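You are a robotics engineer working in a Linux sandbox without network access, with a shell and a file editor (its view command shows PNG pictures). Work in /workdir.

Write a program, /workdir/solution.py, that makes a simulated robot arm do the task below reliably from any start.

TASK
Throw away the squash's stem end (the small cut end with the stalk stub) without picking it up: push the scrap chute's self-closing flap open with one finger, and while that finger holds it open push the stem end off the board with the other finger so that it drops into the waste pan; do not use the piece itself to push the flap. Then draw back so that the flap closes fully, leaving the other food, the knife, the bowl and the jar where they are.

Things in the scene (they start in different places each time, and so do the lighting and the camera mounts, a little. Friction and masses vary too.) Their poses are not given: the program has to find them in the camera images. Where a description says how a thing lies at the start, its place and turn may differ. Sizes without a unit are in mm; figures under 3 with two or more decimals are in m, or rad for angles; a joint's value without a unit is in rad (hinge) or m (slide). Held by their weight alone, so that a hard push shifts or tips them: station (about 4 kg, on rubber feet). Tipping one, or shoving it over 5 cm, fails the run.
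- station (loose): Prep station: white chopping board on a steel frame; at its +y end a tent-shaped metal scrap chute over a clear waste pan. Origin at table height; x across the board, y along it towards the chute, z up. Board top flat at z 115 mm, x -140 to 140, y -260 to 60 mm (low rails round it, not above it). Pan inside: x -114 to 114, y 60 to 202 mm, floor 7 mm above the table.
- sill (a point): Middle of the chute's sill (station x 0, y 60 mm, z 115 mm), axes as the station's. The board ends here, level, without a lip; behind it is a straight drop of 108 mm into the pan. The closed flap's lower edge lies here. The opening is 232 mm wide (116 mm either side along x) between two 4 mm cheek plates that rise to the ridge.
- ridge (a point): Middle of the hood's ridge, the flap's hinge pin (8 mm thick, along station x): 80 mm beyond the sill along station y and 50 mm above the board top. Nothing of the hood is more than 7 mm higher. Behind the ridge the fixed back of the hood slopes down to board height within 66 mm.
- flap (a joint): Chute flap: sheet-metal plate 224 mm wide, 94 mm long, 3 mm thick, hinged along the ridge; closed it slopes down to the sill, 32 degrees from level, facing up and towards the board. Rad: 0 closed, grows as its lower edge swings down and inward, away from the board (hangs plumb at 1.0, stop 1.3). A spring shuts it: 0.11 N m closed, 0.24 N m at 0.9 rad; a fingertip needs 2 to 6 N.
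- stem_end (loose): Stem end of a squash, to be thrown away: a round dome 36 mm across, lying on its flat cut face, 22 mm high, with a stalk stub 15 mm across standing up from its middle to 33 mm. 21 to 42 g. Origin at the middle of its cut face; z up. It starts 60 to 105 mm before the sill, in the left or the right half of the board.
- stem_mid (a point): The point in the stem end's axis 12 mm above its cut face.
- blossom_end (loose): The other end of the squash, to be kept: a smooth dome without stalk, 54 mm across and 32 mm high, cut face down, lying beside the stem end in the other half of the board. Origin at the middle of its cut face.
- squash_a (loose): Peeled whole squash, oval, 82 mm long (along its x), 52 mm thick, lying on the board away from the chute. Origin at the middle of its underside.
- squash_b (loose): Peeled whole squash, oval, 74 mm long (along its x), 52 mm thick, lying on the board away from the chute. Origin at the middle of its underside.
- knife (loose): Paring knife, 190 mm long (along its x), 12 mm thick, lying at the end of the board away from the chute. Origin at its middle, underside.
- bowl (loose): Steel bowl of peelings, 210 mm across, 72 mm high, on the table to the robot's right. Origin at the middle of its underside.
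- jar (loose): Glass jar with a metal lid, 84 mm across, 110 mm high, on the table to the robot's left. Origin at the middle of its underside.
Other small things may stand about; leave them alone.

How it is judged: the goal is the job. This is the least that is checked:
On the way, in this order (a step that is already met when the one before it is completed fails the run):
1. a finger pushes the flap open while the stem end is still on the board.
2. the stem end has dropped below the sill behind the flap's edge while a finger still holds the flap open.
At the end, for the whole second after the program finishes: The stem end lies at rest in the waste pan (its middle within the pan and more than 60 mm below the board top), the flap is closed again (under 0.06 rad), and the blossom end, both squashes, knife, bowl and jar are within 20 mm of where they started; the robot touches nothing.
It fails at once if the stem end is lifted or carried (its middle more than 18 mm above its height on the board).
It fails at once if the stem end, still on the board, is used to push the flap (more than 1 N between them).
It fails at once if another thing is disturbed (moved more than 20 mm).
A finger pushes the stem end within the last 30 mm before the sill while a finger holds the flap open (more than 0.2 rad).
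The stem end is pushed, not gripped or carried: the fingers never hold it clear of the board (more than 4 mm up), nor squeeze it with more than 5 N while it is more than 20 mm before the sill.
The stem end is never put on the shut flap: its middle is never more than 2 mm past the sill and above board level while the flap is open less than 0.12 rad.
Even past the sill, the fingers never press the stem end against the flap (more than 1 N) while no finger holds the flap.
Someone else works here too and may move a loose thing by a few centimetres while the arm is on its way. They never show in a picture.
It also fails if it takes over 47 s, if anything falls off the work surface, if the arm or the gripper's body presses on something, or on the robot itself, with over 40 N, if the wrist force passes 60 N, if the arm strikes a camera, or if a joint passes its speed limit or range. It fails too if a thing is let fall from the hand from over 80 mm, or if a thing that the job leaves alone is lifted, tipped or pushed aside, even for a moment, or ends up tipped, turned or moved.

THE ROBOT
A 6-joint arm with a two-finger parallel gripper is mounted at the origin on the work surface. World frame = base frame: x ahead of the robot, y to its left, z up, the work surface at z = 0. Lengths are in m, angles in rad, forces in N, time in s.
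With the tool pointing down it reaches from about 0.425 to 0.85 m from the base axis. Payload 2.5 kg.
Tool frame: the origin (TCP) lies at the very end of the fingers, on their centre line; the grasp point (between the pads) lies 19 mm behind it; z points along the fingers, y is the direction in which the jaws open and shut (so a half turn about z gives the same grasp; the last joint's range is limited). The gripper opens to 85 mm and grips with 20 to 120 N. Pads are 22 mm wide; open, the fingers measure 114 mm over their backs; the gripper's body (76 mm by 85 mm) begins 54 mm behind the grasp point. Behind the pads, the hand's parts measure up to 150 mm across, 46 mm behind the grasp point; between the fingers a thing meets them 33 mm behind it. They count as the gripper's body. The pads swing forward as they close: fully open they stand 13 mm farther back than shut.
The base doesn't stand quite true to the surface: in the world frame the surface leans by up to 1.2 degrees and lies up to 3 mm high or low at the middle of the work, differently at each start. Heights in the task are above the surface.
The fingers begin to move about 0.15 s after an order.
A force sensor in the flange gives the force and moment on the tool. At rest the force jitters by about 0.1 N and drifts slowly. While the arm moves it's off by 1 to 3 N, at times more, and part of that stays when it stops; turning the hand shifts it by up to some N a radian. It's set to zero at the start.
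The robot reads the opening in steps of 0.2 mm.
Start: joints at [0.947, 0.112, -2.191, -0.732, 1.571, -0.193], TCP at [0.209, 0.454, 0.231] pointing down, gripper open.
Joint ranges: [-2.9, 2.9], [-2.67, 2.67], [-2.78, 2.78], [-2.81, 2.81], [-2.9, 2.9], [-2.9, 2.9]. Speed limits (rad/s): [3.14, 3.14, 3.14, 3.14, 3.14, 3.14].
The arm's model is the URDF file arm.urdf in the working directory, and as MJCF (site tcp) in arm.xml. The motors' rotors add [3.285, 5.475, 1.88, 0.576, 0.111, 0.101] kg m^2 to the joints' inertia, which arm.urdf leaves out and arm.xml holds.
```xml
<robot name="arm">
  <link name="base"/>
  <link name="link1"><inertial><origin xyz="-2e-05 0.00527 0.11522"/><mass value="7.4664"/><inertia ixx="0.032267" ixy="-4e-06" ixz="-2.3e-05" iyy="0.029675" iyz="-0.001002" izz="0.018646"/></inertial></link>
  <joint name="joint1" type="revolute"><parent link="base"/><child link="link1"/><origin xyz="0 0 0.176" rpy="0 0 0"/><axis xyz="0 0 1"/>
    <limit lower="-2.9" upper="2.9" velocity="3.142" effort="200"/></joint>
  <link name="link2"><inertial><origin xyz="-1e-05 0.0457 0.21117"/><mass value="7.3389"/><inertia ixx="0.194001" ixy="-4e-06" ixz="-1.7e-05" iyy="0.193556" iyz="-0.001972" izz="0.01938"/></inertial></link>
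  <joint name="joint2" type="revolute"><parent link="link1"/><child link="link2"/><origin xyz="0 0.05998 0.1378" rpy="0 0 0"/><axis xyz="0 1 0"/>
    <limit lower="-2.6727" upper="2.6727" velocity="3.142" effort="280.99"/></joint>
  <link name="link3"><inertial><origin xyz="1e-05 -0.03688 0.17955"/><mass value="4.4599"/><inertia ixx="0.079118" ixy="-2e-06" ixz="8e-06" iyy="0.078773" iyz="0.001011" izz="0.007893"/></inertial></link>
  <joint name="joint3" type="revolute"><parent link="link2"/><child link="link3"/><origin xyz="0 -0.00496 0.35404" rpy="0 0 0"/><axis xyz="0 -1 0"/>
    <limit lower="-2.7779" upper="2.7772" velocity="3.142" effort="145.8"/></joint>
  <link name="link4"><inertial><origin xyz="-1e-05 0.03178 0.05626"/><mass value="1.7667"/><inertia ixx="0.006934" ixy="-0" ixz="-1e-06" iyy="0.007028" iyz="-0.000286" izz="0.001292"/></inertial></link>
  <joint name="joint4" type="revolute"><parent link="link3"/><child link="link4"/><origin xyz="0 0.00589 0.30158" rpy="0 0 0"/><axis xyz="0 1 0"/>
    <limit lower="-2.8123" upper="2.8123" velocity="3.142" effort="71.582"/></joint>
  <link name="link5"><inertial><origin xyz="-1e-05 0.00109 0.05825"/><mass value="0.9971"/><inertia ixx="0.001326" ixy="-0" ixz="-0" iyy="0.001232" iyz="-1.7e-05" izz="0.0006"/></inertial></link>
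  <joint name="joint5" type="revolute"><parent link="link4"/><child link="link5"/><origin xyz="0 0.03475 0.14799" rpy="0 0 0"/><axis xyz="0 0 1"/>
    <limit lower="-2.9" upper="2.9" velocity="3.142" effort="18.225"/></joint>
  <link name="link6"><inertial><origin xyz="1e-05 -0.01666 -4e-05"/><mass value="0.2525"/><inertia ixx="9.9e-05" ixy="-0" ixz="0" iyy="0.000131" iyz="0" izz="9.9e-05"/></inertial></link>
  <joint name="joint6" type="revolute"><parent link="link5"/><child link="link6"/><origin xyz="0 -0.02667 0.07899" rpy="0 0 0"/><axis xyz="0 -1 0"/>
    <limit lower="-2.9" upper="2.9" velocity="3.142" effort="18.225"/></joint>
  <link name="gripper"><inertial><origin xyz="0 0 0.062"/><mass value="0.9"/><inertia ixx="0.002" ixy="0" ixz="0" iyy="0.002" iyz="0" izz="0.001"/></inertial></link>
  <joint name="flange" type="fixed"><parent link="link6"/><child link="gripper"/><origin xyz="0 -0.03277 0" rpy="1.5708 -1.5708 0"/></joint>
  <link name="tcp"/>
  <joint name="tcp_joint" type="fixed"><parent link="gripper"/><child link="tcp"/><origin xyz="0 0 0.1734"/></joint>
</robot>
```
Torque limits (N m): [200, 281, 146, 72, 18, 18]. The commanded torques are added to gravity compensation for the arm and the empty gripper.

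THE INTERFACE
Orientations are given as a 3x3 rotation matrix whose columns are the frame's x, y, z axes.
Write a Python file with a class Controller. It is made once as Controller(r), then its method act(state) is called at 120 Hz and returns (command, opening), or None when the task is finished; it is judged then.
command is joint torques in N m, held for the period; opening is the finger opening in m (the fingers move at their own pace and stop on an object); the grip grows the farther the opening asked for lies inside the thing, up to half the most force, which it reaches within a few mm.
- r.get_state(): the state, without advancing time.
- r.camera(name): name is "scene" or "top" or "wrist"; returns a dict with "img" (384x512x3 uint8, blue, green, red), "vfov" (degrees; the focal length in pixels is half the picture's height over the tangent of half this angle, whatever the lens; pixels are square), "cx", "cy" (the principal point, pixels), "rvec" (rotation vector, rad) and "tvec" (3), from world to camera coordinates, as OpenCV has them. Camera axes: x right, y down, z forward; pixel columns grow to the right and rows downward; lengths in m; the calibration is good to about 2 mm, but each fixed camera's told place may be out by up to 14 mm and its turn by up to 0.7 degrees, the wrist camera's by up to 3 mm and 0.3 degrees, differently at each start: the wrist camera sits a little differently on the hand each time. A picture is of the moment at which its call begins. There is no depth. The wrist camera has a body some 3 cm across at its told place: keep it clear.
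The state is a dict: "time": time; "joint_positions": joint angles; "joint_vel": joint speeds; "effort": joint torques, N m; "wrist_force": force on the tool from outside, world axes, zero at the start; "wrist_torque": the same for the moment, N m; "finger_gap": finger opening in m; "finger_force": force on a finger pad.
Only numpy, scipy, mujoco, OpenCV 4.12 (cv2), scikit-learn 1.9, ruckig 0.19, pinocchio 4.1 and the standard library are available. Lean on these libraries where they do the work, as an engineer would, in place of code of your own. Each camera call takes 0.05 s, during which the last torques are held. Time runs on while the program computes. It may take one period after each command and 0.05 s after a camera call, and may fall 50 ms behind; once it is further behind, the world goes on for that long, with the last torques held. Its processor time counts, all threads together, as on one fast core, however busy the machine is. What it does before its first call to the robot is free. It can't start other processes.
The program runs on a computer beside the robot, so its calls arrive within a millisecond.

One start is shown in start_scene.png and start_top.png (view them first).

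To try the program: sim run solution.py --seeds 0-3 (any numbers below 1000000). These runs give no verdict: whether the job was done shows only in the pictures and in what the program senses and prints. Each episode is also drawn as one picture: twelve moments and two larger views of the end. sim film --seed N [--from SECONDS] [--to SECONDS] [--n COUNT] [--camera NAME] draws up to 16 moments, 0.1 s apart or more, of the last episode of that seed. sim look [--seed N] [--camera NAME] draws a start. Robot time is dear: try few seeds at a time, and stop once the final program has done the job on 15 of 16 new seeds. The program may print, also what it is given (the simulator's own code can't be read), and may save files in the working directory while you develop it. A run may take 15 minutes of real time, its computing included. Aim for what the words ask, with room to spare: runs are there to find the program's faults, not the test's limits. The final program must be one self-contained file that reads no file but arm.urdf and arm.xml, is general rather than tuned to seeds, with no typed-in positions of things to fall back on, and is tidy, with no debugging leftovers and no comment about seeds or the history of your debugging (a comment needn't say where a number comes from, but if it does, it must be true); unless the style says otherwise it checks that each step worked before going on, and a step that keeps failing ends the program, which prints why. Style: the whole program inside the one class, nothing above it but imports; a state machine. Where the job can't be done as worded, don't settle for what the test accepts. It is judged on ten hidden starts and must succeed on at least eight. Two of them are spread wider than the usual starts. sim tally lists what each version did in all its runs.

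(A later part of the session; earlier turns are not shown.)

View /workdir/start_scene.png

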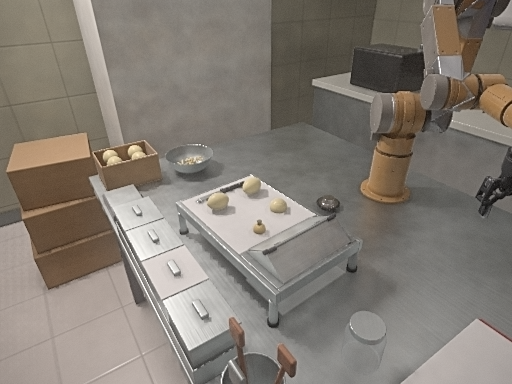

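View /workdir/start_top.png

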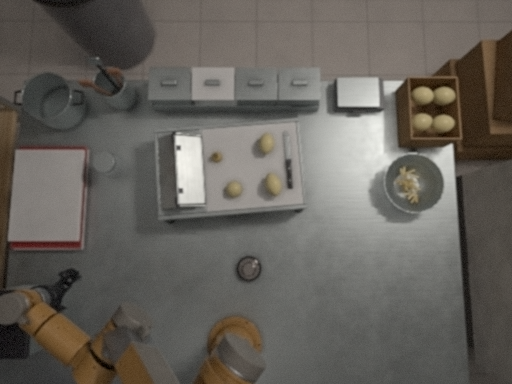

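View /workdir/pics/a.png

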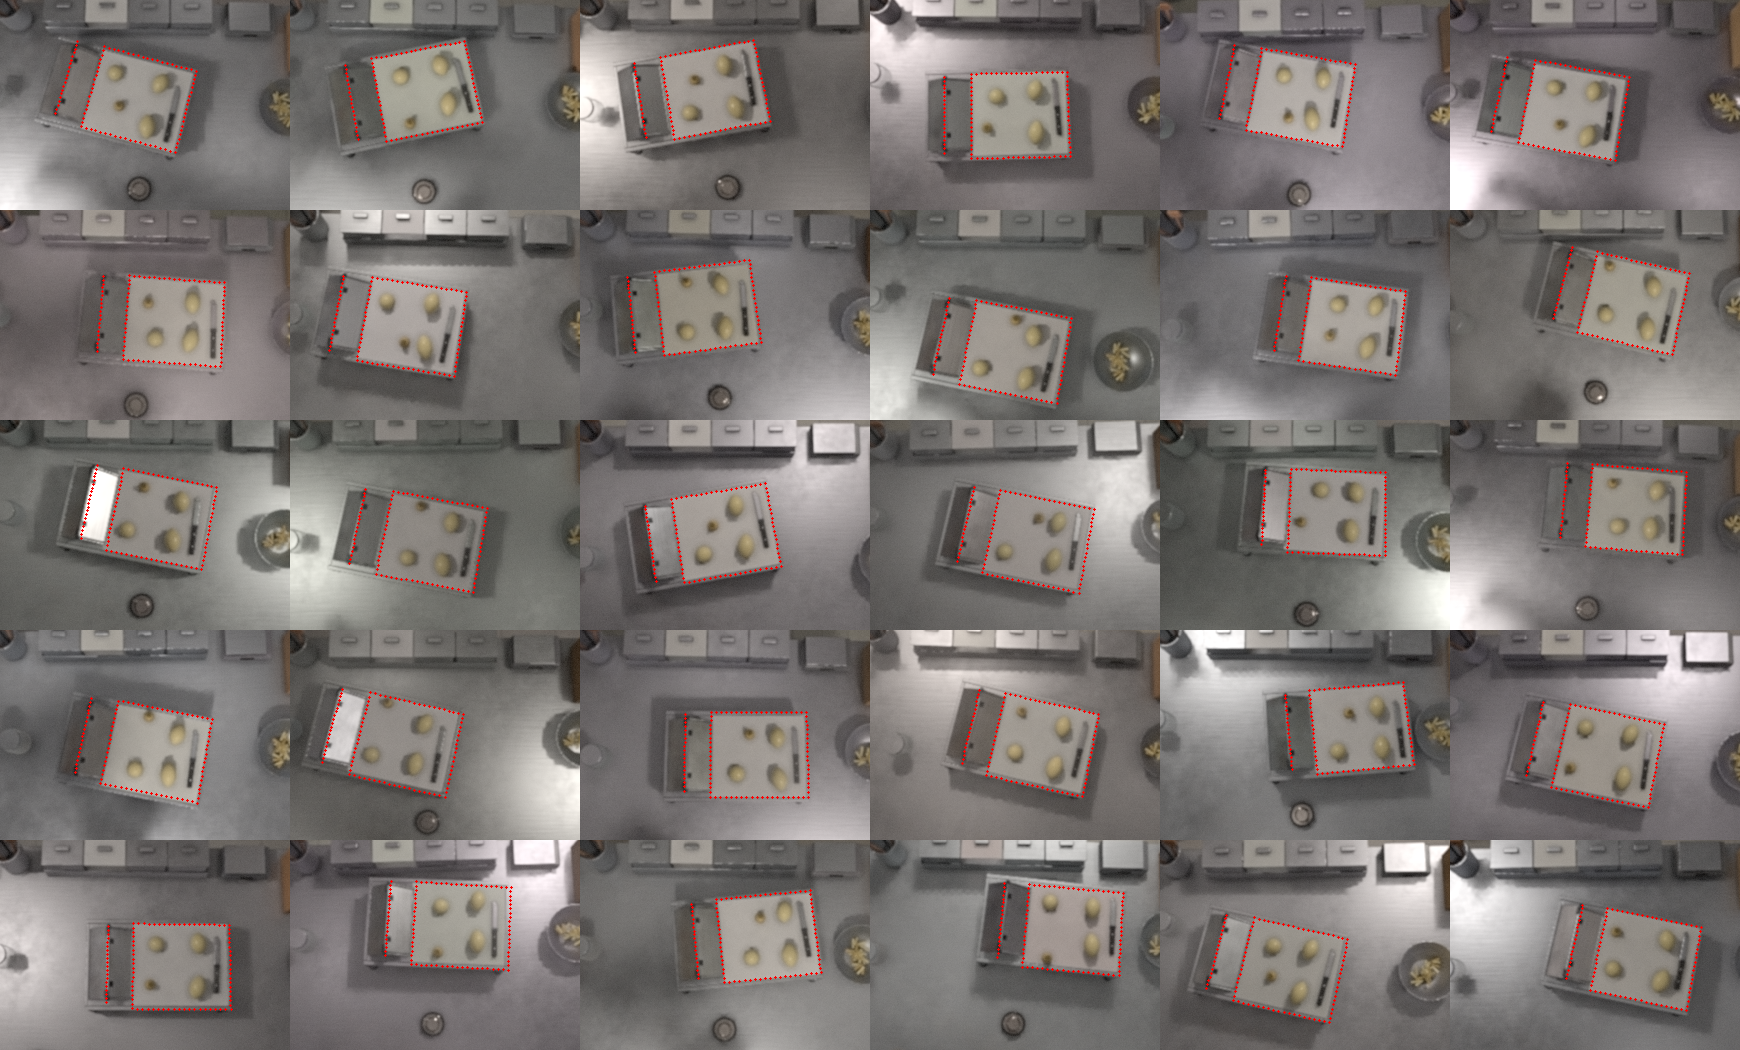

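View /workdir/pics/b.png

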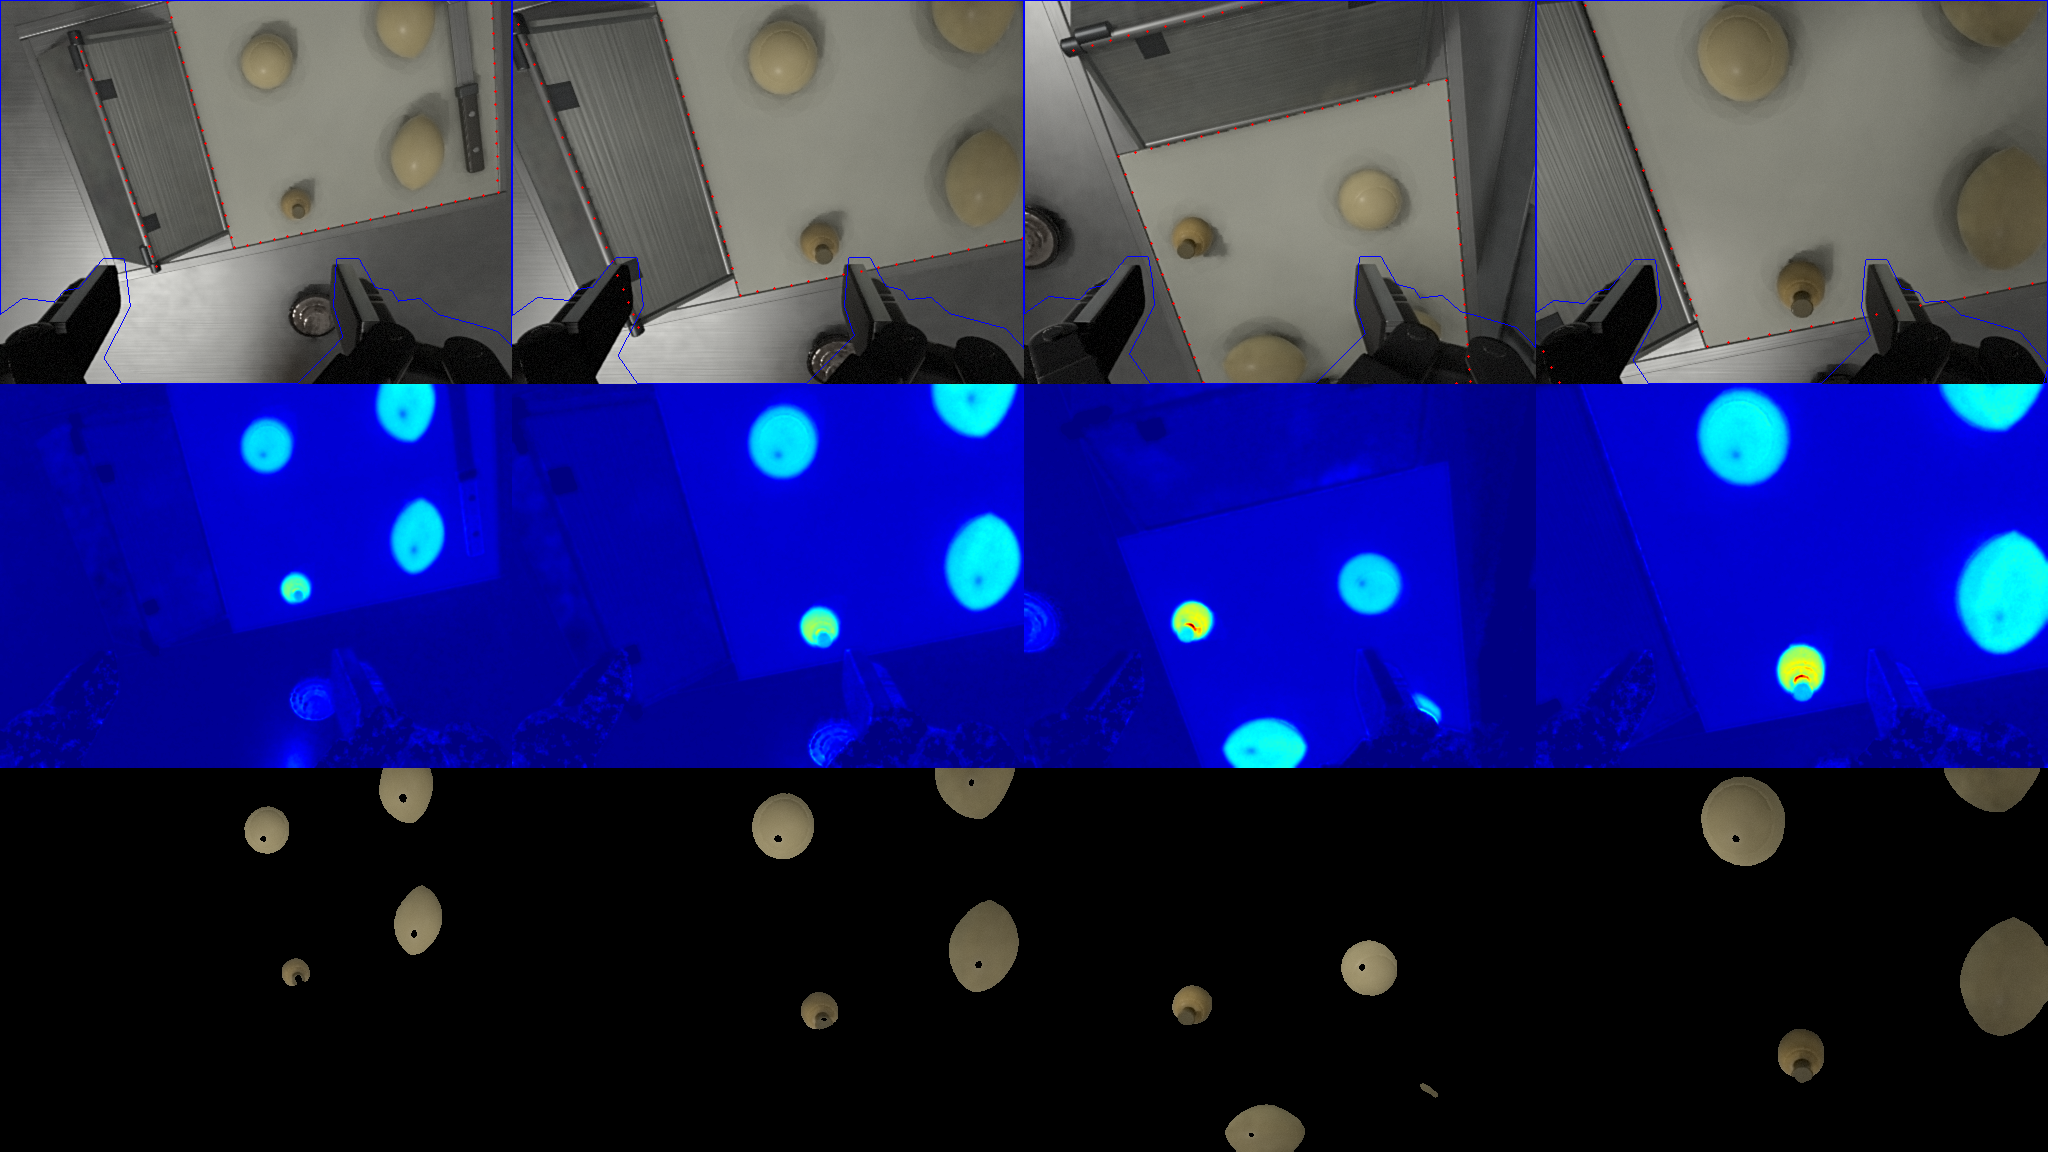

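```bash
cd /workdir; cat > dev/ed.py <<'E'
def edit(f,*pairs):
    s=open(f).read()
    for a,b in pairs:
        assert s.count(a)==1,a
        s=s.replace(a,b)
    open(f,'w').write(s)
E
PYTHONPATH=dev python - <<'E'
from ed import edit
edit('solution.py',
('''35) + 0.22) & (view.img[..., 2] > 20)
        return cv2.morphologyEx(mask.astype(np.uint8), cv2.MORPH_OPEN, self.disc(2))
''','''35) + 0.14) & (view.img[..., 2] > 20)
        mask = cv2.morphologyEx(mask.astype(np.uint8), cv2.MORPH_OPEN, self.disc(2))
        outlines, _ = cv2.findContours(mask, cv2.RETR_EXTERNAL, cv2.CHAIN_APPROX_SIMPLE)
        return cv2.drawContours(mask, outlines, -1, 1, cv2.FILLED)
'''),
('''        self.place_board(max(matches, key=lambda match: match.score))
''','''        good_score = 0.75 * max(match.score for match in matches)
        self.place_board(next(match for match in matches if match.score >= good_score))
'''),
('''                yield (a + b) / 2 + 0.4 * ahead, np.arctan2(-ahead[0], ahead[1])
''','''                yaw = np.arctan2(-ahead[0], ahead[1])
                if abs(yaw) < 1.0:  # turned further, the sweep would exceed the wrist's range
                    yield (a + b) / 2 + 0.4 * ahead, yaw
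'''))
edit('solution.py',('''        good_score = 0.75 * max(match.score for match in matches)
        self.place_board(next(match for match in matches if match.score >= good_score))
''','''        self.place_board(max(matches, key=lambda match: match.score))
'''),("# turned further, the sweep would exceed the wrist's range","# the chute is at the end towards the robot's left"))
E
python dev/t1.py | tail -4
cat > dev/wrap.py <<'E'

import pickle, time as _t
_Base=Controller
class Controller(_Base):
    TOUCH=__TOUCH__
    def __init__(s,r):
        s.log=[]; s.pics=[]; s.last=None; np.set_printoptions(precision=4,suppress=True,linewidth=200); super().__init__(r)
    def picture(s,name):
        v=yield from super().picture(name); v.state=s.state; v.t=s.now['time']; v.stance=s.stance; v.st=s.now; s.pics.append(v); return v
    def fit_board(s):
        m=super().fit_board(); s.m=m; s.n=[len(v.edges) for v in s.views]; return m
    def verify(s):
        nxt=yield from super().verify()
        if s.TOUCH and nxt=='DONE':
            s.state='SURVEY'
            s.stance=np.array([s.sx,-.11,.06,0,.09,.084]); yield from s.travel(*s.tool_pose(s.stance))
            yield from s.slide([s.stance*[1,1,.1,1,1,1]],.06); yield from s.wait(.3); f=s.now['wrist_force'][2]
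            while s.now['wrist_force'][2]-f<4 and s.stance[2]>-.004:
                s.stance=s.stance-[0,0,.004/120,0,0,0]; s.follow(s.inverse(*s.tool_pose(s.stance))); yield
            e=s.forward(s.now['joint_positions'])[0]-s.tool_pose(s.stance)[0]
            print('touch at (expect .7) mm',1e3*(s.stance[2]+e[2]))
            yield from s.slide([s.raised(s.stance)],.1)
        return nxt
    def act(s,st):
        o=super().act(st)
        if s.state=='SWEEP': s.sx=s.stance[0]
        if s.state!=s.last:
            if s.last=='SURVEY' and o: print('  fit',round(s.m,5),s.n,s.sill_pos,cv2.Rodrigues(s.sill_rot)[0].ravel(),s.lens)
            print('%.1f'%st['time'],s.state,s.stem,end='; '); s.last=s.state
        s.log.append(dict(st,state=s.state,stance=s.stance,q=s.q_ref,op=s.opening))
        if o is None:
            n='dev/data/run_%d.pkl'%(s.pics[0].img.sum()%100000); print(n)
            pickle.dump(dict(log=s.log,pics=s.pics,sill=(s.sill_pos,s.sill_rot,s.lens),obst=s.obstacles),open(n,'wb'))
        return o
E
cat > dev/go.sh <<'E'
cd /workdir; (cat solution.py; sed "s/__TOUCH__/${2:-False}/" dev/wrap.py) > dev/logged.py; sim run dev/logged.py --seeds $1
E
cat > dev/show.py <<'E'
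import sys; sys.path.insert(0,'dev')
from t1 import *
def load(n):
    D=pickle.load(open(n if '/' in n else f'dev/data/run_{n}.pkl','rb')); r=R(); r.c=p[0]; c=Controller(r); c.sill_pos,c.sill_rot,c.lens=D['sill']; return D,c
if __name__=='__main__':
    np.set_printoptions(precision=1)
    D,c=load(sys.argv[1])
    for l in D['log'][::int(sys.argv[2])]:
        if l['state'] in('NUDGE','STRADDLE','OPEN_FLAP','SWEEP','WITHDRAW'):
            print('%.2f'%l['time'],l['state'],l['stance']*[1e3,1e3,1e3,57.3,57.3,1e3],'gap %.1f'%(l['finger_gap']*1e3),'err',(c.forward(l['joint_positions'])[0]-c.forward(l['q'])[0])@c.sill_rot*1e3,'F',np.array(l['wrist_force'])@c.sill_rot,'%.1f'%l['finger_force'])
    w=[draw(c,v,1.2) for v in D['pics'][1:]]; w+=[w[0]*0]*(-len(w)%3)
    cv2.imwrite('pics/a.png',np.vstack([np.hstack(w[i:i+3]) for i in range(0,len(w),3)]))
E
sh dev/go.sh 2 True
```

```text
[-0.1002 -0.0845] 15 0.03369760513305664
[ 0.0537 -0.2341] 7 0.022405147552490234
[-0.0993 -0.0849] 10 0.020223379135131836
[-0.0993 -0.0844] 10 0.02021479606628418
seed 2: ran (23.41 s, 0.07 s of it while the program computed)
  peaks (forces smoothed over 0.04 s; joint_speed as a share of its limit): {'wrist_N': 7.93, 'joint_speed': 0.51}
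  printed:
    0.0 FIND None; 1.6 SURVEY None;   fit 0.00038 [142, 112, 115] [0.5532 0.154  0.1173] [ 0.0124 -0.0097  0.1784] [ 0.0001 -0.0003 -0.0039  0.0019 -0.      0.      0.003 ]
    6.0 PLAN [ 0.043  -0.1051]; 7.2 STRADDLE [ 0.0415 -0.1048]; 8.3 OPEN_FLAP [ 0.0415 -0.1048]; 11.0 SWEEP [ 0.0433 -0.028 ]; 14.9 WITHDRAW [ 0.0433 -0.028 ]; 16.6 VERIFY [ 0.0433 -0.028 ]; The stem end went down the chute and the flap is shut.
    17.7 SURVEY None; touch at (expect .7) mm 0.8610780746279462
    22.0 DONE None; dev/data/run_47898.pkl
seed 2 drawn, picture: /workdir/pics/film_2_2.png
1 run
```

```bash
cd /workdir; python dev/show.py 47898 15; sim film --seed 2 --from 11.5 --to 15.5 --n 16 --camera wrist
```

View /workdir/pics/a.png

```text
7.25 STRADDLE [  43.  -130.1   74.5    0.     5.2   84. ] gap 84.0 err [-0.2  0.  -0.3] F [-2.6 -1.   0.2] 0.0
7.38 STRADDLE [  42.9 -130.1   71.1    0.     5.2   84. ] gap 84.0 err [-0.1 -0.1 -0. ] F [-1.5 -0.4  1. ] 0.0
7.50 STRADDLE [  42.8 -130.1   63.4    0.     5.2   84. ] gap 84.0 err [-0.2 -0.  -0.2] F [-1.6 -1.1  0.2] 0.0
7.62 STRADDLE [  42.5 -130.    51.8    0.     5.2   84. ] gap 84.0 err [-0.1  0.  -0.2] F [-1.9 -1.4  0.2] 0.0
7.75 STRADDLE [  42.2 -129.9   38.1    0.     5.2   84. ] gap 84.0 err [0. 0. 0.] F [-1.4 -1.3 -0.6] 0.0
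7.88 STRADDLE [  41.9 -129.9   24.7    0.     5.2   84. ] gap 84.0 err [-0.   0.  -0.1] F [-2.1 -1.8 -0.1] 0.0
8.00 STRADDLE [  41.7 -129.8   13.7    0.     5.2   84. ] gap 84.0 err [-0.1 -0.  -0.1] F [-1.3 -1.4  0.2] 0.0
8.12 STRADDLE [  41.5 -129.8    6.9    0.     5.2   84. ] gap 84.0 err [ 0. -0.  0.] F [-1.6 -0.9  1. ] 0.0
8.25 STRADDLE [  41.5 -129.8    4.2    0.     5.2   84. ] gap 84.0 err [ 0.1 -0.1  0.1] F [-2.  -0.9  0. ] 0.0
8.38 OPEN_FLAP [  41.5 -129.8    4.     0.     5.2   84. ] gap 84.0 err [ 0.2 -0.1  0.3] F [-2.  -1.  -0.1] 0.0
8.50 OPEN_FLAP [  41.5 -129.5    4.     0.     5.2   84. ] gap 84.0 err [0.1 0.1 0.2] F [-1.3 -1.8 -0.2] 0.0
8.62 OPEN_FLAP [  41.5 -128.5    4.     0.     5.2   84. ] gap 84.0 err [-0.1  0.2 -0.1] F [-1.9 -2.  -0.1] 0.0
8.75 OPEN_FLAP [  41.5 -126.4    4.     0.     5.2   84. ] gap 84.0 err [-0.1  0.  -0.1] F [-1.3 -2.1 -0.9] 0.0
8.88 OPEN_FLAP [  41.5 -123.1    4.     0.     5.2   84. ] gap 84.0 err [-0.1  0.  -0.2] F [-0.8 -1.6 -0.2] 0.0
9.00 OPEN_FLAP [  41.5 -118.5    4.     0.     5.2   84. ] gap 84.0 err [-0.1 -0.  -0.3] F [-2.1 -1.7  0.1] 0.0
9.12 OPEN_FLAP [  41.5 -112.6    4.     0.     5.2   84. ] gap 84.0 err [-0.1  0.  -0.3] F [-1.4 -3.1 -0.7] 0.0
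9.25 OPEN_FLAP [  41.5 -105.7    4.     0.     5.2   84. ] gap 84.0 err [-0.   0.  -0.1] F [-0.9 -1.5 -1. ] 0.0
9.38 OPEN_FLAP [ 41.5 -98.1   4.    0.    5.2  84. ] gap 84.0 err [-0.  -0.  -0.1] F [-1.8 -1.3  0.4] 0.0
9.50 OPEN_FLAP [ 41.5 -90.1   4.    0.    5.2  84. ] gap 84.0 err [ 0.  0. -0.] F [-1.7 -2.2 -0.7] 0.0
9.62 OPEN_FLAP [ 41.5 -81.9   4.    0.    5.2  84. ] gap 84.0 err [0.1 0.  0.1] F [-1.9 -1.7  0.7] 0.0
9.75 OPEN_FLAP [ 41.5 -74.    4.    0.    5.2  84. ] gap 84.0 err [ 0.1 -0.   0.3] F [-1.6 -1.9 -0. ] 0.0
9.88 OPEN_FLAP [ 41.5 -66.7   4.    0.    5.2  84. ] gap 84.0 err [ 0.3 -0.5  0.6] F [-1.6 -4.2 -0.8] 1.0
10.00 OPEN_FLAP [ 41.5 -60.3   4.    0.    5.2  84. ] gap 84.0 err [ 0.  -0.5  0.1] F [-2.1 -4.6  1. ] 1.1
10.12 OPEN_FLAP [ 41.5 -55.    4.    0.    5.2  84. ] gap 84.0 err [-0.3 -0.2 -0.2] F [-1.1 -5.6 -0.2] 1.2
10.25 OPEN_FLAP [ 41.5 -50.9   4.    0.    5.2  84. ] gap 84.0 err [-0.4 -0.  -0.2] F [-2.1 -6.1 -0.5] 1.3
10.38 OPEN_FLAP [ 41.5 -48.2   4.    0.    5.2  84. ] gap 84.0 err [-0.2 -0.1 -0.2] F [-2.2 -5.7 -0.3] 1.4
10.50 OPEN_FLAP [ 41.5 -46.7   4.    0.    5.2  84. ] gap 84.0 err [-0.2 -0.1 -0.1] F [-2.2 -5.9 -0.8] 1.5
10.62 OPEN_FLAP [ 41.5 -46.1   4.    0.    5.2  84. ] gap 84.0 err [-0.1 -0.1 -0. ] F [-1.7 -6.1 -0.7] 1.5
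10.75 OPEN_FLAP [ 41.5 -46.    4.    0.    5.2  84. ] gap 84.0 err [-0.1 -0.1 -0. ] F [-1.8 -5.9 -0.8] 1.5
10.88 OPEN_FLAP [ 41.5 -46.    4.    0.    5.2  84. ] gap 84.0 err [-0.1 -0.1 -0.1] F [-2.6 -6.3 -0.8] 1.5
11.05 SWEEP [ 41.5 -46.    4.    0.    5.2  84. ] gap 84.0 err [-0.  -0.1 -0.1] F [-2.5 -6.1 -0.8] 1.5
11.18 SWEEP [ 41.5 -45.7   4.    0.    5.2  83.9] gap 83.9 err [ 0.  0. -0.] F [-2.3 -6.3 -0.5] 1.5
11.30 SWEEP [ 41.5 -45.1   4.    0.    5.2  83.7] gap 83.6 err [ 0.1  0.2 -0.1] F [-2.2 -5.9  0.1] 1.6
11.43 SWEEP [ 41.5 -43.8   4.    0.    5.2  83.2] gap 83.1 err [ 0.2  0.1 -0.1] F [-2.6 -6.1 -0.1] 1.6
11.55 SWEEP [ 41.5 -41.8   4.1   0.    5.3  82.4] gap 82.3 err [ 0.2  0.  -0. ] F [-1.7 -6.3 -0.7] 1.6
11.68 SWEEP [ 41.5 -39.1   4.1   0.    5.5  81.3] gap 81.1 err [ 0.1 -0.1 -0. ] F [-2.  -7.  -1.3] 1.7
11.80 SWEEP [ 41.5 -35.7   4.1   0.    5.8  79.7] gap 79.5 err [-0.  -0.1 -0. ] F [-1.3 -6.3 -0.2] 1.8
11.93 SWEEP [ 41.5 -31.4   4.1   0.    6.3  77.6] gap 77.3 err [-0.  -0.1 -0. ] F [-1.7 -7.1 -0.6] 1.9
12.05 SWEEP [ 41.5 -26.6   4.2   0.    6.9  74.9] gap 74.7 err [-0.  -0.1 -0. ] F [-1.1 -7.6 -1.9] 2.0
12.18 SWEEP [ 41.5 -21.1   4.2   0.    7.7  71.8] gap 71.5 err [-0.  -0.1 -0. ] F [-1.  -7.1 -2.5] 2.1
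12.30 SWEEP [ 41.5 -15.2   4.2   0.    8.6  68.1] gap 67.8 err [-0.  -0.3 -0.1] F [-1.1 -8.1 -1.8] 2.4
12.43 SWEEP [41.5 -8.9  4.2  0.   9.8 63.6] gap 63.1 err [-0.1  0.  -0.1] F [-1.5 -8.1 -3. ] 2.6
12.55 SWEEP [41.5 -2.4  4.2  0.  11.5 58.3] gap 57.8 err [0.1 1.3 0.3] F [-1.8 -5.3 -1.9] 1.4
12.68 SWEEP [41.5  4.2  4.1  0.  13.4 52.6] gap 52.0 err [ 0.2 -0.2  0.3] F [-4.5 -7.   1.2] 2.5
12.80 SWEEP [41.5 10.6  4.   0.  15.3 47. ] gap 46.5 err [ 0.1 -0.6 -0. ] F [-3.1 -7.6 -1.6] 2.5
12.93 SWEEP [41.5 16.8  3.9  0.  17.2 41.9] gap 41.4 err [ 0.1 -0.5 -0.1] F [-2.3 -9.  -2.9] 2.6
13.05 SWEEP [41.5 22.7  3.7  0.  19.  37.1] gap 36.7 err [ 0.1 -0.2  0.3] F [-0.6 -8.7 -3.5] 2.8
13.18 SWEEP [41.5 28.   3.4  0.  20.7 32.7] gap 32.4 err [0.1 0.1 0.3] F [-1.7 -8.8 -2.7] 2.8
13.30 SWEEP [41.5 32.7  3.1  0.  22.3 28.9] gap 28.5 err [0.2 0.4 0.3] F [-2.5 -7.3 -0.8] 2.8
13.43 SWEEP [41.5 36.7  2.8  0.  23.6 25.6] gap 25.3 err [0.2 0.6 0.5] F [-4.4 -7.3  1.6] 2.8
13.55 SWEEP [41.5 39.9  2.5  0.  24.8 22.9] gap 22.7 err [0.3 0.8 0.6] F [-5.8 -5.   5.2] 2.8
13.68 SWEEP [41.5 42.4  2.3  0.  25.6 20.9] gap 20.8 err [0.5 0.3 0.6] F [-1.2 -5.1  5.7] 2.7
13.80 SWEEP [41.5 44.2  2.2  0.  26.3 19.5] gap 19.3 err [0.4 0.1 0.3] F [-0.2 -5.2  5.5] 2.7
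13.93 SWEEP [41.5 45.3  2.1  0.  26.7 18.6] gap 18.5 err [0.2 0.1 0.2] F [ 1.  -4.9  5.9] 2.6
14.05 SWEEP [41.5 45.8  2.   0.  26.9 18.1] gap 18.2 err [0.1 0.1 0.1] F [ 0.8 -4.9  5.4] 2.6
14.18 SWEEP [41.5 46.   2.   0.  26.9 18. ] gap 18.0 err [0.1 0.  0.2] F [ 0.8 -4.9  5.3] 2.6
14.30 SWEEP [41.5 46.   2.   0.  26.9 18. ] gap 18.0 err [0.1 0.  0.1] F [ 1.2 -4.7  5.6] 2.6
14.43 SWEEP [41.5 46.   2.   0.  26.9 18. ] gap 18.0 err [-0.1 -0.  -0.1] F [ 1.2 -5.   5.4] 2.7
14.55 SWEEP [41.5 46.   2.   0.  26.9 18. ] gap 18.0 err [-0.1 -0.  -0.1] F [ 0.9 -4.7  5.3] 2.6
14.68 SWEEP [41.5 46.   2.   0.  26.9 18. ] gap 18.0 err [-0.1 -0.  -0. ] F [ 1.1 -4.6  5.1] 2.6
14.80 SWEEP [41.5 46.   2.   0.  26.9 18. ] gap 18.0 err [-0.1 -0.  -0. ] F [ 1.  -4.9  4.9] 2.6
14.97 WITHDRAW [41.5 45.9  2.2  0.  26.9 18. ] gap 18.0 err [-0.1  0.  -0.2] F [ 1.1 -4.7  5.4] 2.6
15.10 WITHDRAW [41.5 45.1  3.5  0.  26.9 18. ] gap 18.0 err [-0.5 -0.5 -1. ] F [ 2.2 -4.9  0.6] 2.6
15.22 WITHDRAW [41.5 43.1  6.7  0.  26.9 18. ] gap 18.0 err [-1.2 -0.9 -1.7] F [-0.2 -7.7 -4.2] 2.5
15.35 WITHDRAW [41.5 39.7 12.2  0.  26.9 18. ] gap 18.0 err [-0.3 -0.6 -0.4] F [-2.4 -7.4 -2.5] 2.4
15.47 WITHDRAW [41.5 35.1 19.7  0.  26.9 18. ] gap 18.0 err [0.1 0.3 0.2] F [-2.8 -6.2  0.2] 1.9
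15.60 WITHDRAW [41.5 29.6 28.7  0.  26.9 18. ] gap 18.0 err [0.  1.9 0.4] F [-2.  -0.3 -1.3] 0.0
15.72 WITHDRAW [41.5 23.5 38.5  0.  26.9 18. ] gap 18.0 err [0.3 0.6 0.5] F [-1.2 -1.5 -1. ] 0.0
15.85 WITHDRAW [41.5 17.4 48.3  0.  26.9 18. ] gap 18.0 err [0.  0.1 0.1] F [-1.7 -0.8 -0.4] 0.0
15.97 WITHDRAW [41.5 11.9 57.3  0.  26.9 18. ] gap 18.0 err [-0.1  0.1 -0. ] F [-1.  -1.4 -1.2] 0.0
16.10 WITHDRAW [41.5  7.3 64.8  0.  26.9 18. ] gap 18.0 err [0.1 0.1 0.1] F [-1.7 -0.2 -1. ] 0.0
16.23 WITHDRAW [41.5  3.9 70.3  0.  26.9 18. ] gap 18.0 err [0. 0. 0.] F [-1.6 -2.  -1.1] 0.0
16.35 WITHDRAW [41.5  1.9 73.5  0.  26.9 18. ] gap 18.0 err [-0.   0.  -0.1] F [-1.1 -1.1 -1.2] 0.0
16.48 WITHDRAW [41.5  1.1 74.8  0.  26.9 18. ] gap 18.0 err [0.  0.1 0.1] F [-0.9 -1.1 -1.5] 0.0
picture: /workdir/pics/part_0_2.png
```

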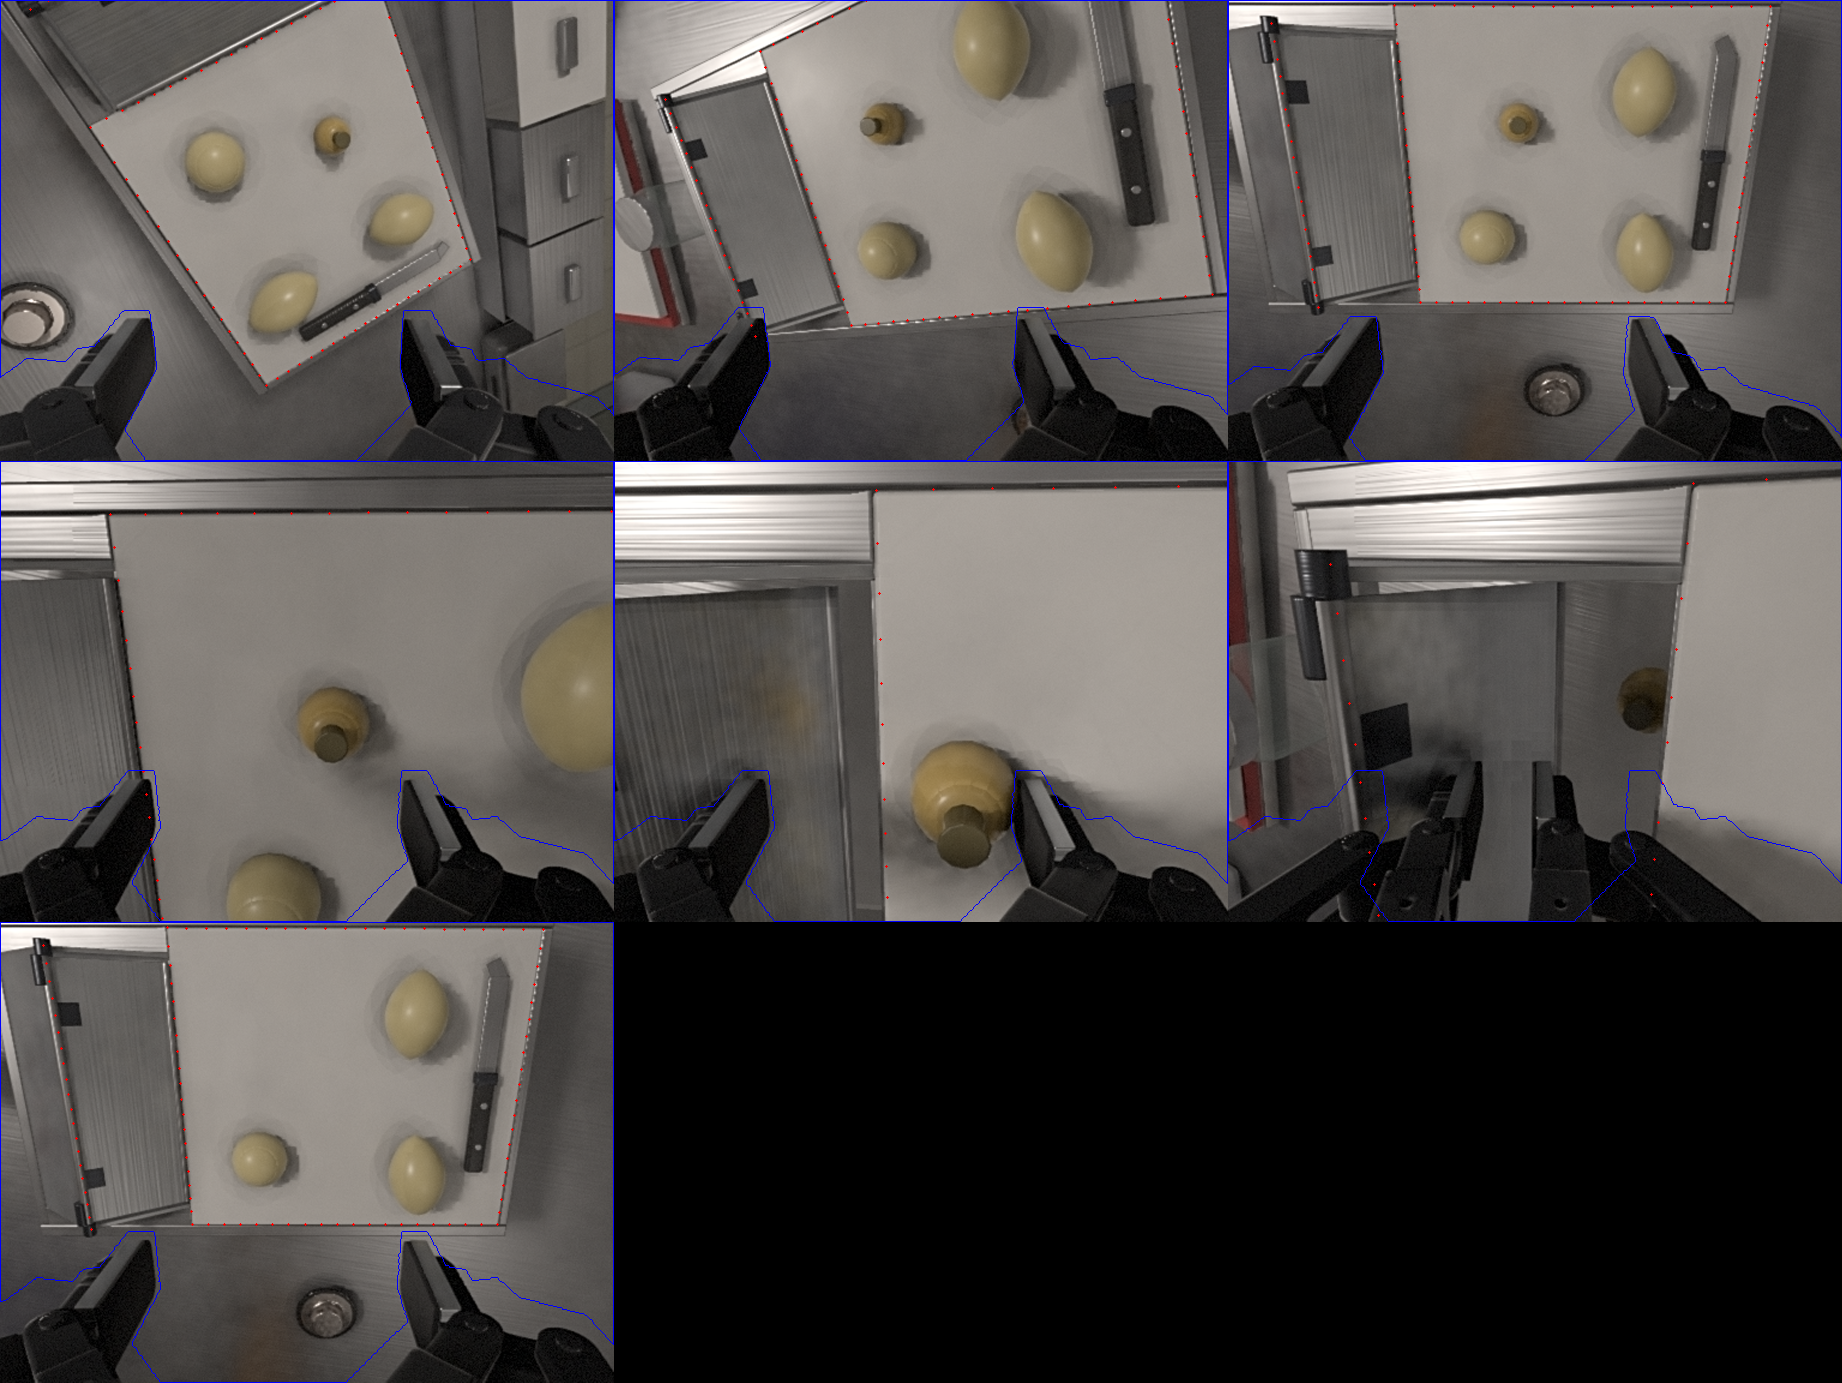

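View /workdir/pics/part_0_2.png

```bash
cd /workdir; python dev/show.py 47898 2 | awk '$1>12.25 && $1<12.85'
```

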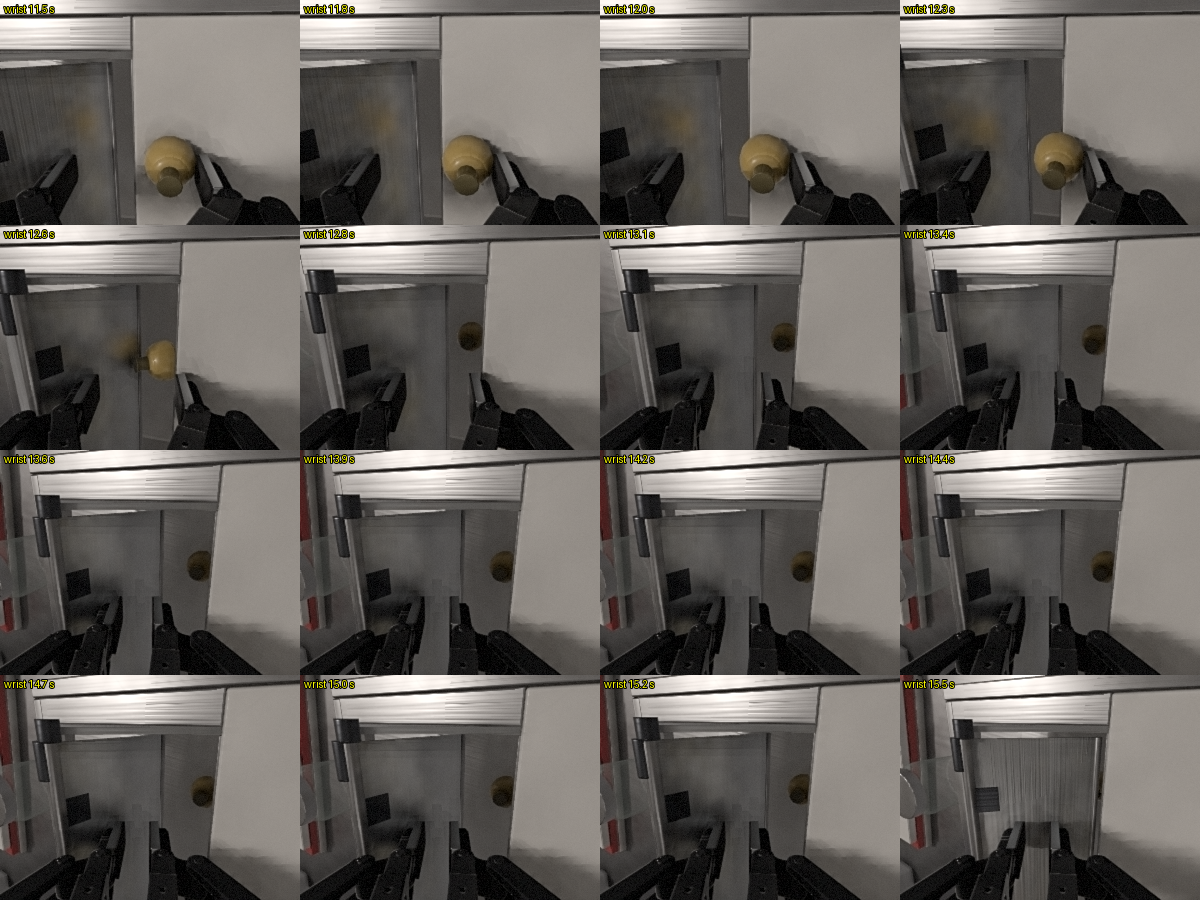

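```text
12.27 SWEEP [ 41.5 -16.8   4.2   0.    8.3  69.1] gap 68.7 err [-0.  -0.2 -0. ] F [-1.2 -8.8 -2.2] 2.3
12.28 SWEEP [ 41.5 -16.    4.2   0.    8.4  68.6] gap 68.3 err [-0.  -0.3 -0.1] F [-1.5 -8.4 -1.7] 2.3
12.30 SWEEP [ 41.5 -15.2   4.2   0.    8.6  68.1] gap 67.8 err [-0.  -0.3 -0.1] F [-1.1 -8.1 -1.8] 2.4
12.32 SWEEP [ 41.5 -14.3   4.2   0.    8.7  67.6] gap 67.1 err [-0.  -0.3 -0.1] F [-1.4 -8.6 -2.2] 2.4
12.33 SWEEP [ 41.5 -13.5   4.2   0.    8.8  67. ] gap 66.7 err [-0.  -0.3 -0.1] F [-0.8 -8.6 -2.2] 2.5
12.35 SWEEP [ 41.5 -12.7   4.2   0.    9.   66.4] gap 66.0 err [-0.1 -0.2 -0.1] F [-0.9 -8.7 -2.1] 2.5
12.37 SWEEP [ 41.5 -11.8   4.2   0.    9.2  65.9] gap 65.4 err [-0.1 -0.2 -0.1] F [-1.4 -7.7 -2.4] 2.6
12.38 SWEEP [ 41.5 -11.    4.2   0.    9.3  65.2] gap 64.9 err [-0.1 -0.1 -0.1] F [-1.9 -8.3 -2.1] 2.6
12.40 SWEEP [ 41.5 -10.1   4.2   0.    9.5  64.6] gap 64.2 err [-0.1 -0.  -0.1] F [-1.4 -8.1 -2.2] 2.6
12.42 SWEEP [41.5 -9.3  4.2  0.   9.7 64. ] gap 63.6 err [-0.1  0.  -0.1] F [-1.5 -8.7 -2.8] 2.6
12.43 SWEEP [41.5 -8.4  4.2  0.   9.9 63.3] gap 62.8 err [-0.2  0.  -0.1] F [-1.9 -8.6 -2.9] 2.6
12.45 SWEEP [41.5 -7.6  4.2  0.  10.1 62.6] gap 62.1 err [-0.2  0.  -0.1] F [-1.4 -8.3 -2.6] 2.6
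12.47 SWEEP [41.5 -6.7  4.2  0.  10.3 62. ] gap 61.5 err [-0.2  0.  -0.1] F [-1.9 -9.  -2.8] 2.6
12.48 SWEEP [41.5 -5.8  4.2  0.  10.5 61.2] gap 60.7 err [-0.1  0.3 -0.1] F [-1.6 -6.2 -2.8] 2.5
12.50 SWEEP [41.5 -5.   4.2  0.  10.7 60.5] gap 60.1 err [-0.   1.   0.1] F [-0.9 -4.2 -1.7] 1.0
12.52 SWEEP [41.5 -4.1  4.2  0.  11.  59.8] gap 59.2 err [0.  1.2 0.2] F [-0.9 -6.1 -2.2] 1.5
12.53 SWEEP [41.5 -3.2  4.2  0.  11.2 59.1] gap 58.6 err [0.  1.3 0.2] F [-1.8 -5.5 -1.9] 1.6
12.55 SWEEP [41.5 -2.4  4.2  0.  11.5 58.3] gap 57.8 err [0.1 1.3 0.3] F [-1.8 -5.3 -1.9] 1.4
12.57 SWEEP [41.5 -1.5  4.1  0.  11.7 57.6] gap 57.0 err [0.1 1.2 0.3] F [-1.7 -4.5 -2. ] 1.1
12.58 SWEEP [41.5 -0.6  4.1  0.  12.  56.8] gap 56.4 err [0.1 1.1 0.2] F [-2.2 -4.6 -2.1] 1.0
12.60 SWEEP [41.5  0.3  4.1  0.  12.2 56.1] gap 55.5 err [0.1 0.9 0.2] F [-2.7 -5.2 -1.7] 1.4
12.62 SWEEP [41.5  1.1  4.1  0.  12.5 55.3] gap 54.7 err [0.1 0.6 0.2] F [-2.9 -5.9  0.2] 1.9
12.63 SWEEP [41.5  2.   4.1  0.  12.7 54.5] gap 53.9 err [0.2 0.3 0.2] F [-3.9 -6.6  0.7] 2.1
12.65 SWEEP [41.5  2.9  4.1  0.  13.  53.7] gap 53.3 err [0.2 0.1 0.3] F [-4.  -6.8  1.2] 2.5
12.67 SWEEP [41.5  3.7  4.1  0.  13.2 53. ] gap 52.5 err [ 0.2 -0.1  0.3] F [-4.2 -7.2  1.1] 2.5
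12.68 SWEEP [41.5  4.6  4.1  0.  13.5 52.2] gap 51.7 err [ 0.2 -0.2  0.3] F [-4.1 -6.9  1.4] 2.5
12.70 SWEEP [41.5  5.5  4.1  0.  13.8 51.4] gap 50.9 err [ 0.2 -0.2  0.2] F [-3.8 -7.8  0.9] 2.5
12.72 SWEEP [41.5  6.3  4.1  0.  14.  50.7] gap 50.2 err [ 0.2 -0.2  0.1] F [-2.6 -7.1  0.2] 2.5
12.73 SWEEP [41.5  7.2  4.1  0.  14.3 49.9] gap 49.4 err [ 0.1 -0.3  0. ] F [-1.9 -7.  -0.5] 2.5
12.75 SWEEP [41.5  8.1  4.1  0.  14.6 49.2] gap 48.6 err [ 0.1 -0.3 -0. ] F [-2.2 -6.6 -0.9] 2.5
12.77 SWEEP [41.5  8.9  4.   0.  14.8 48.4] gap 48.0 err [ 0.1 -0.4 -0. ] F [-2.6 -7.  -1. ] 2.5
12.78 SWEEP [41.5  9.8  4.   0.  15.1 47.7] gap 47.2 err [ 0.1 -0.5 -0. ] F [-2.5 -6.8 -1.4] 2.5
12.80 SWEEP [41.5 10.6  4.   0.  15.3 47. ] gap 46.5 err [ 0.1 -0.6 -0. ] F [-3.1 -7.6 -1.6] 2.5
12.82 SWEEP [41.5 11.5  4.   0.  15.6 46.3] gap 45.7 err [ 0.1 -0.6 -0.1] F [-3.4 -7.8 -1.2] 2.6
12.83 SWEEP [41.5 12.3  4.   0.  15.8 45.6] gap 45.1 err [ 0.1 -0.7 -0.1] F [-3.4 -8.  -1. ] 2.6
```

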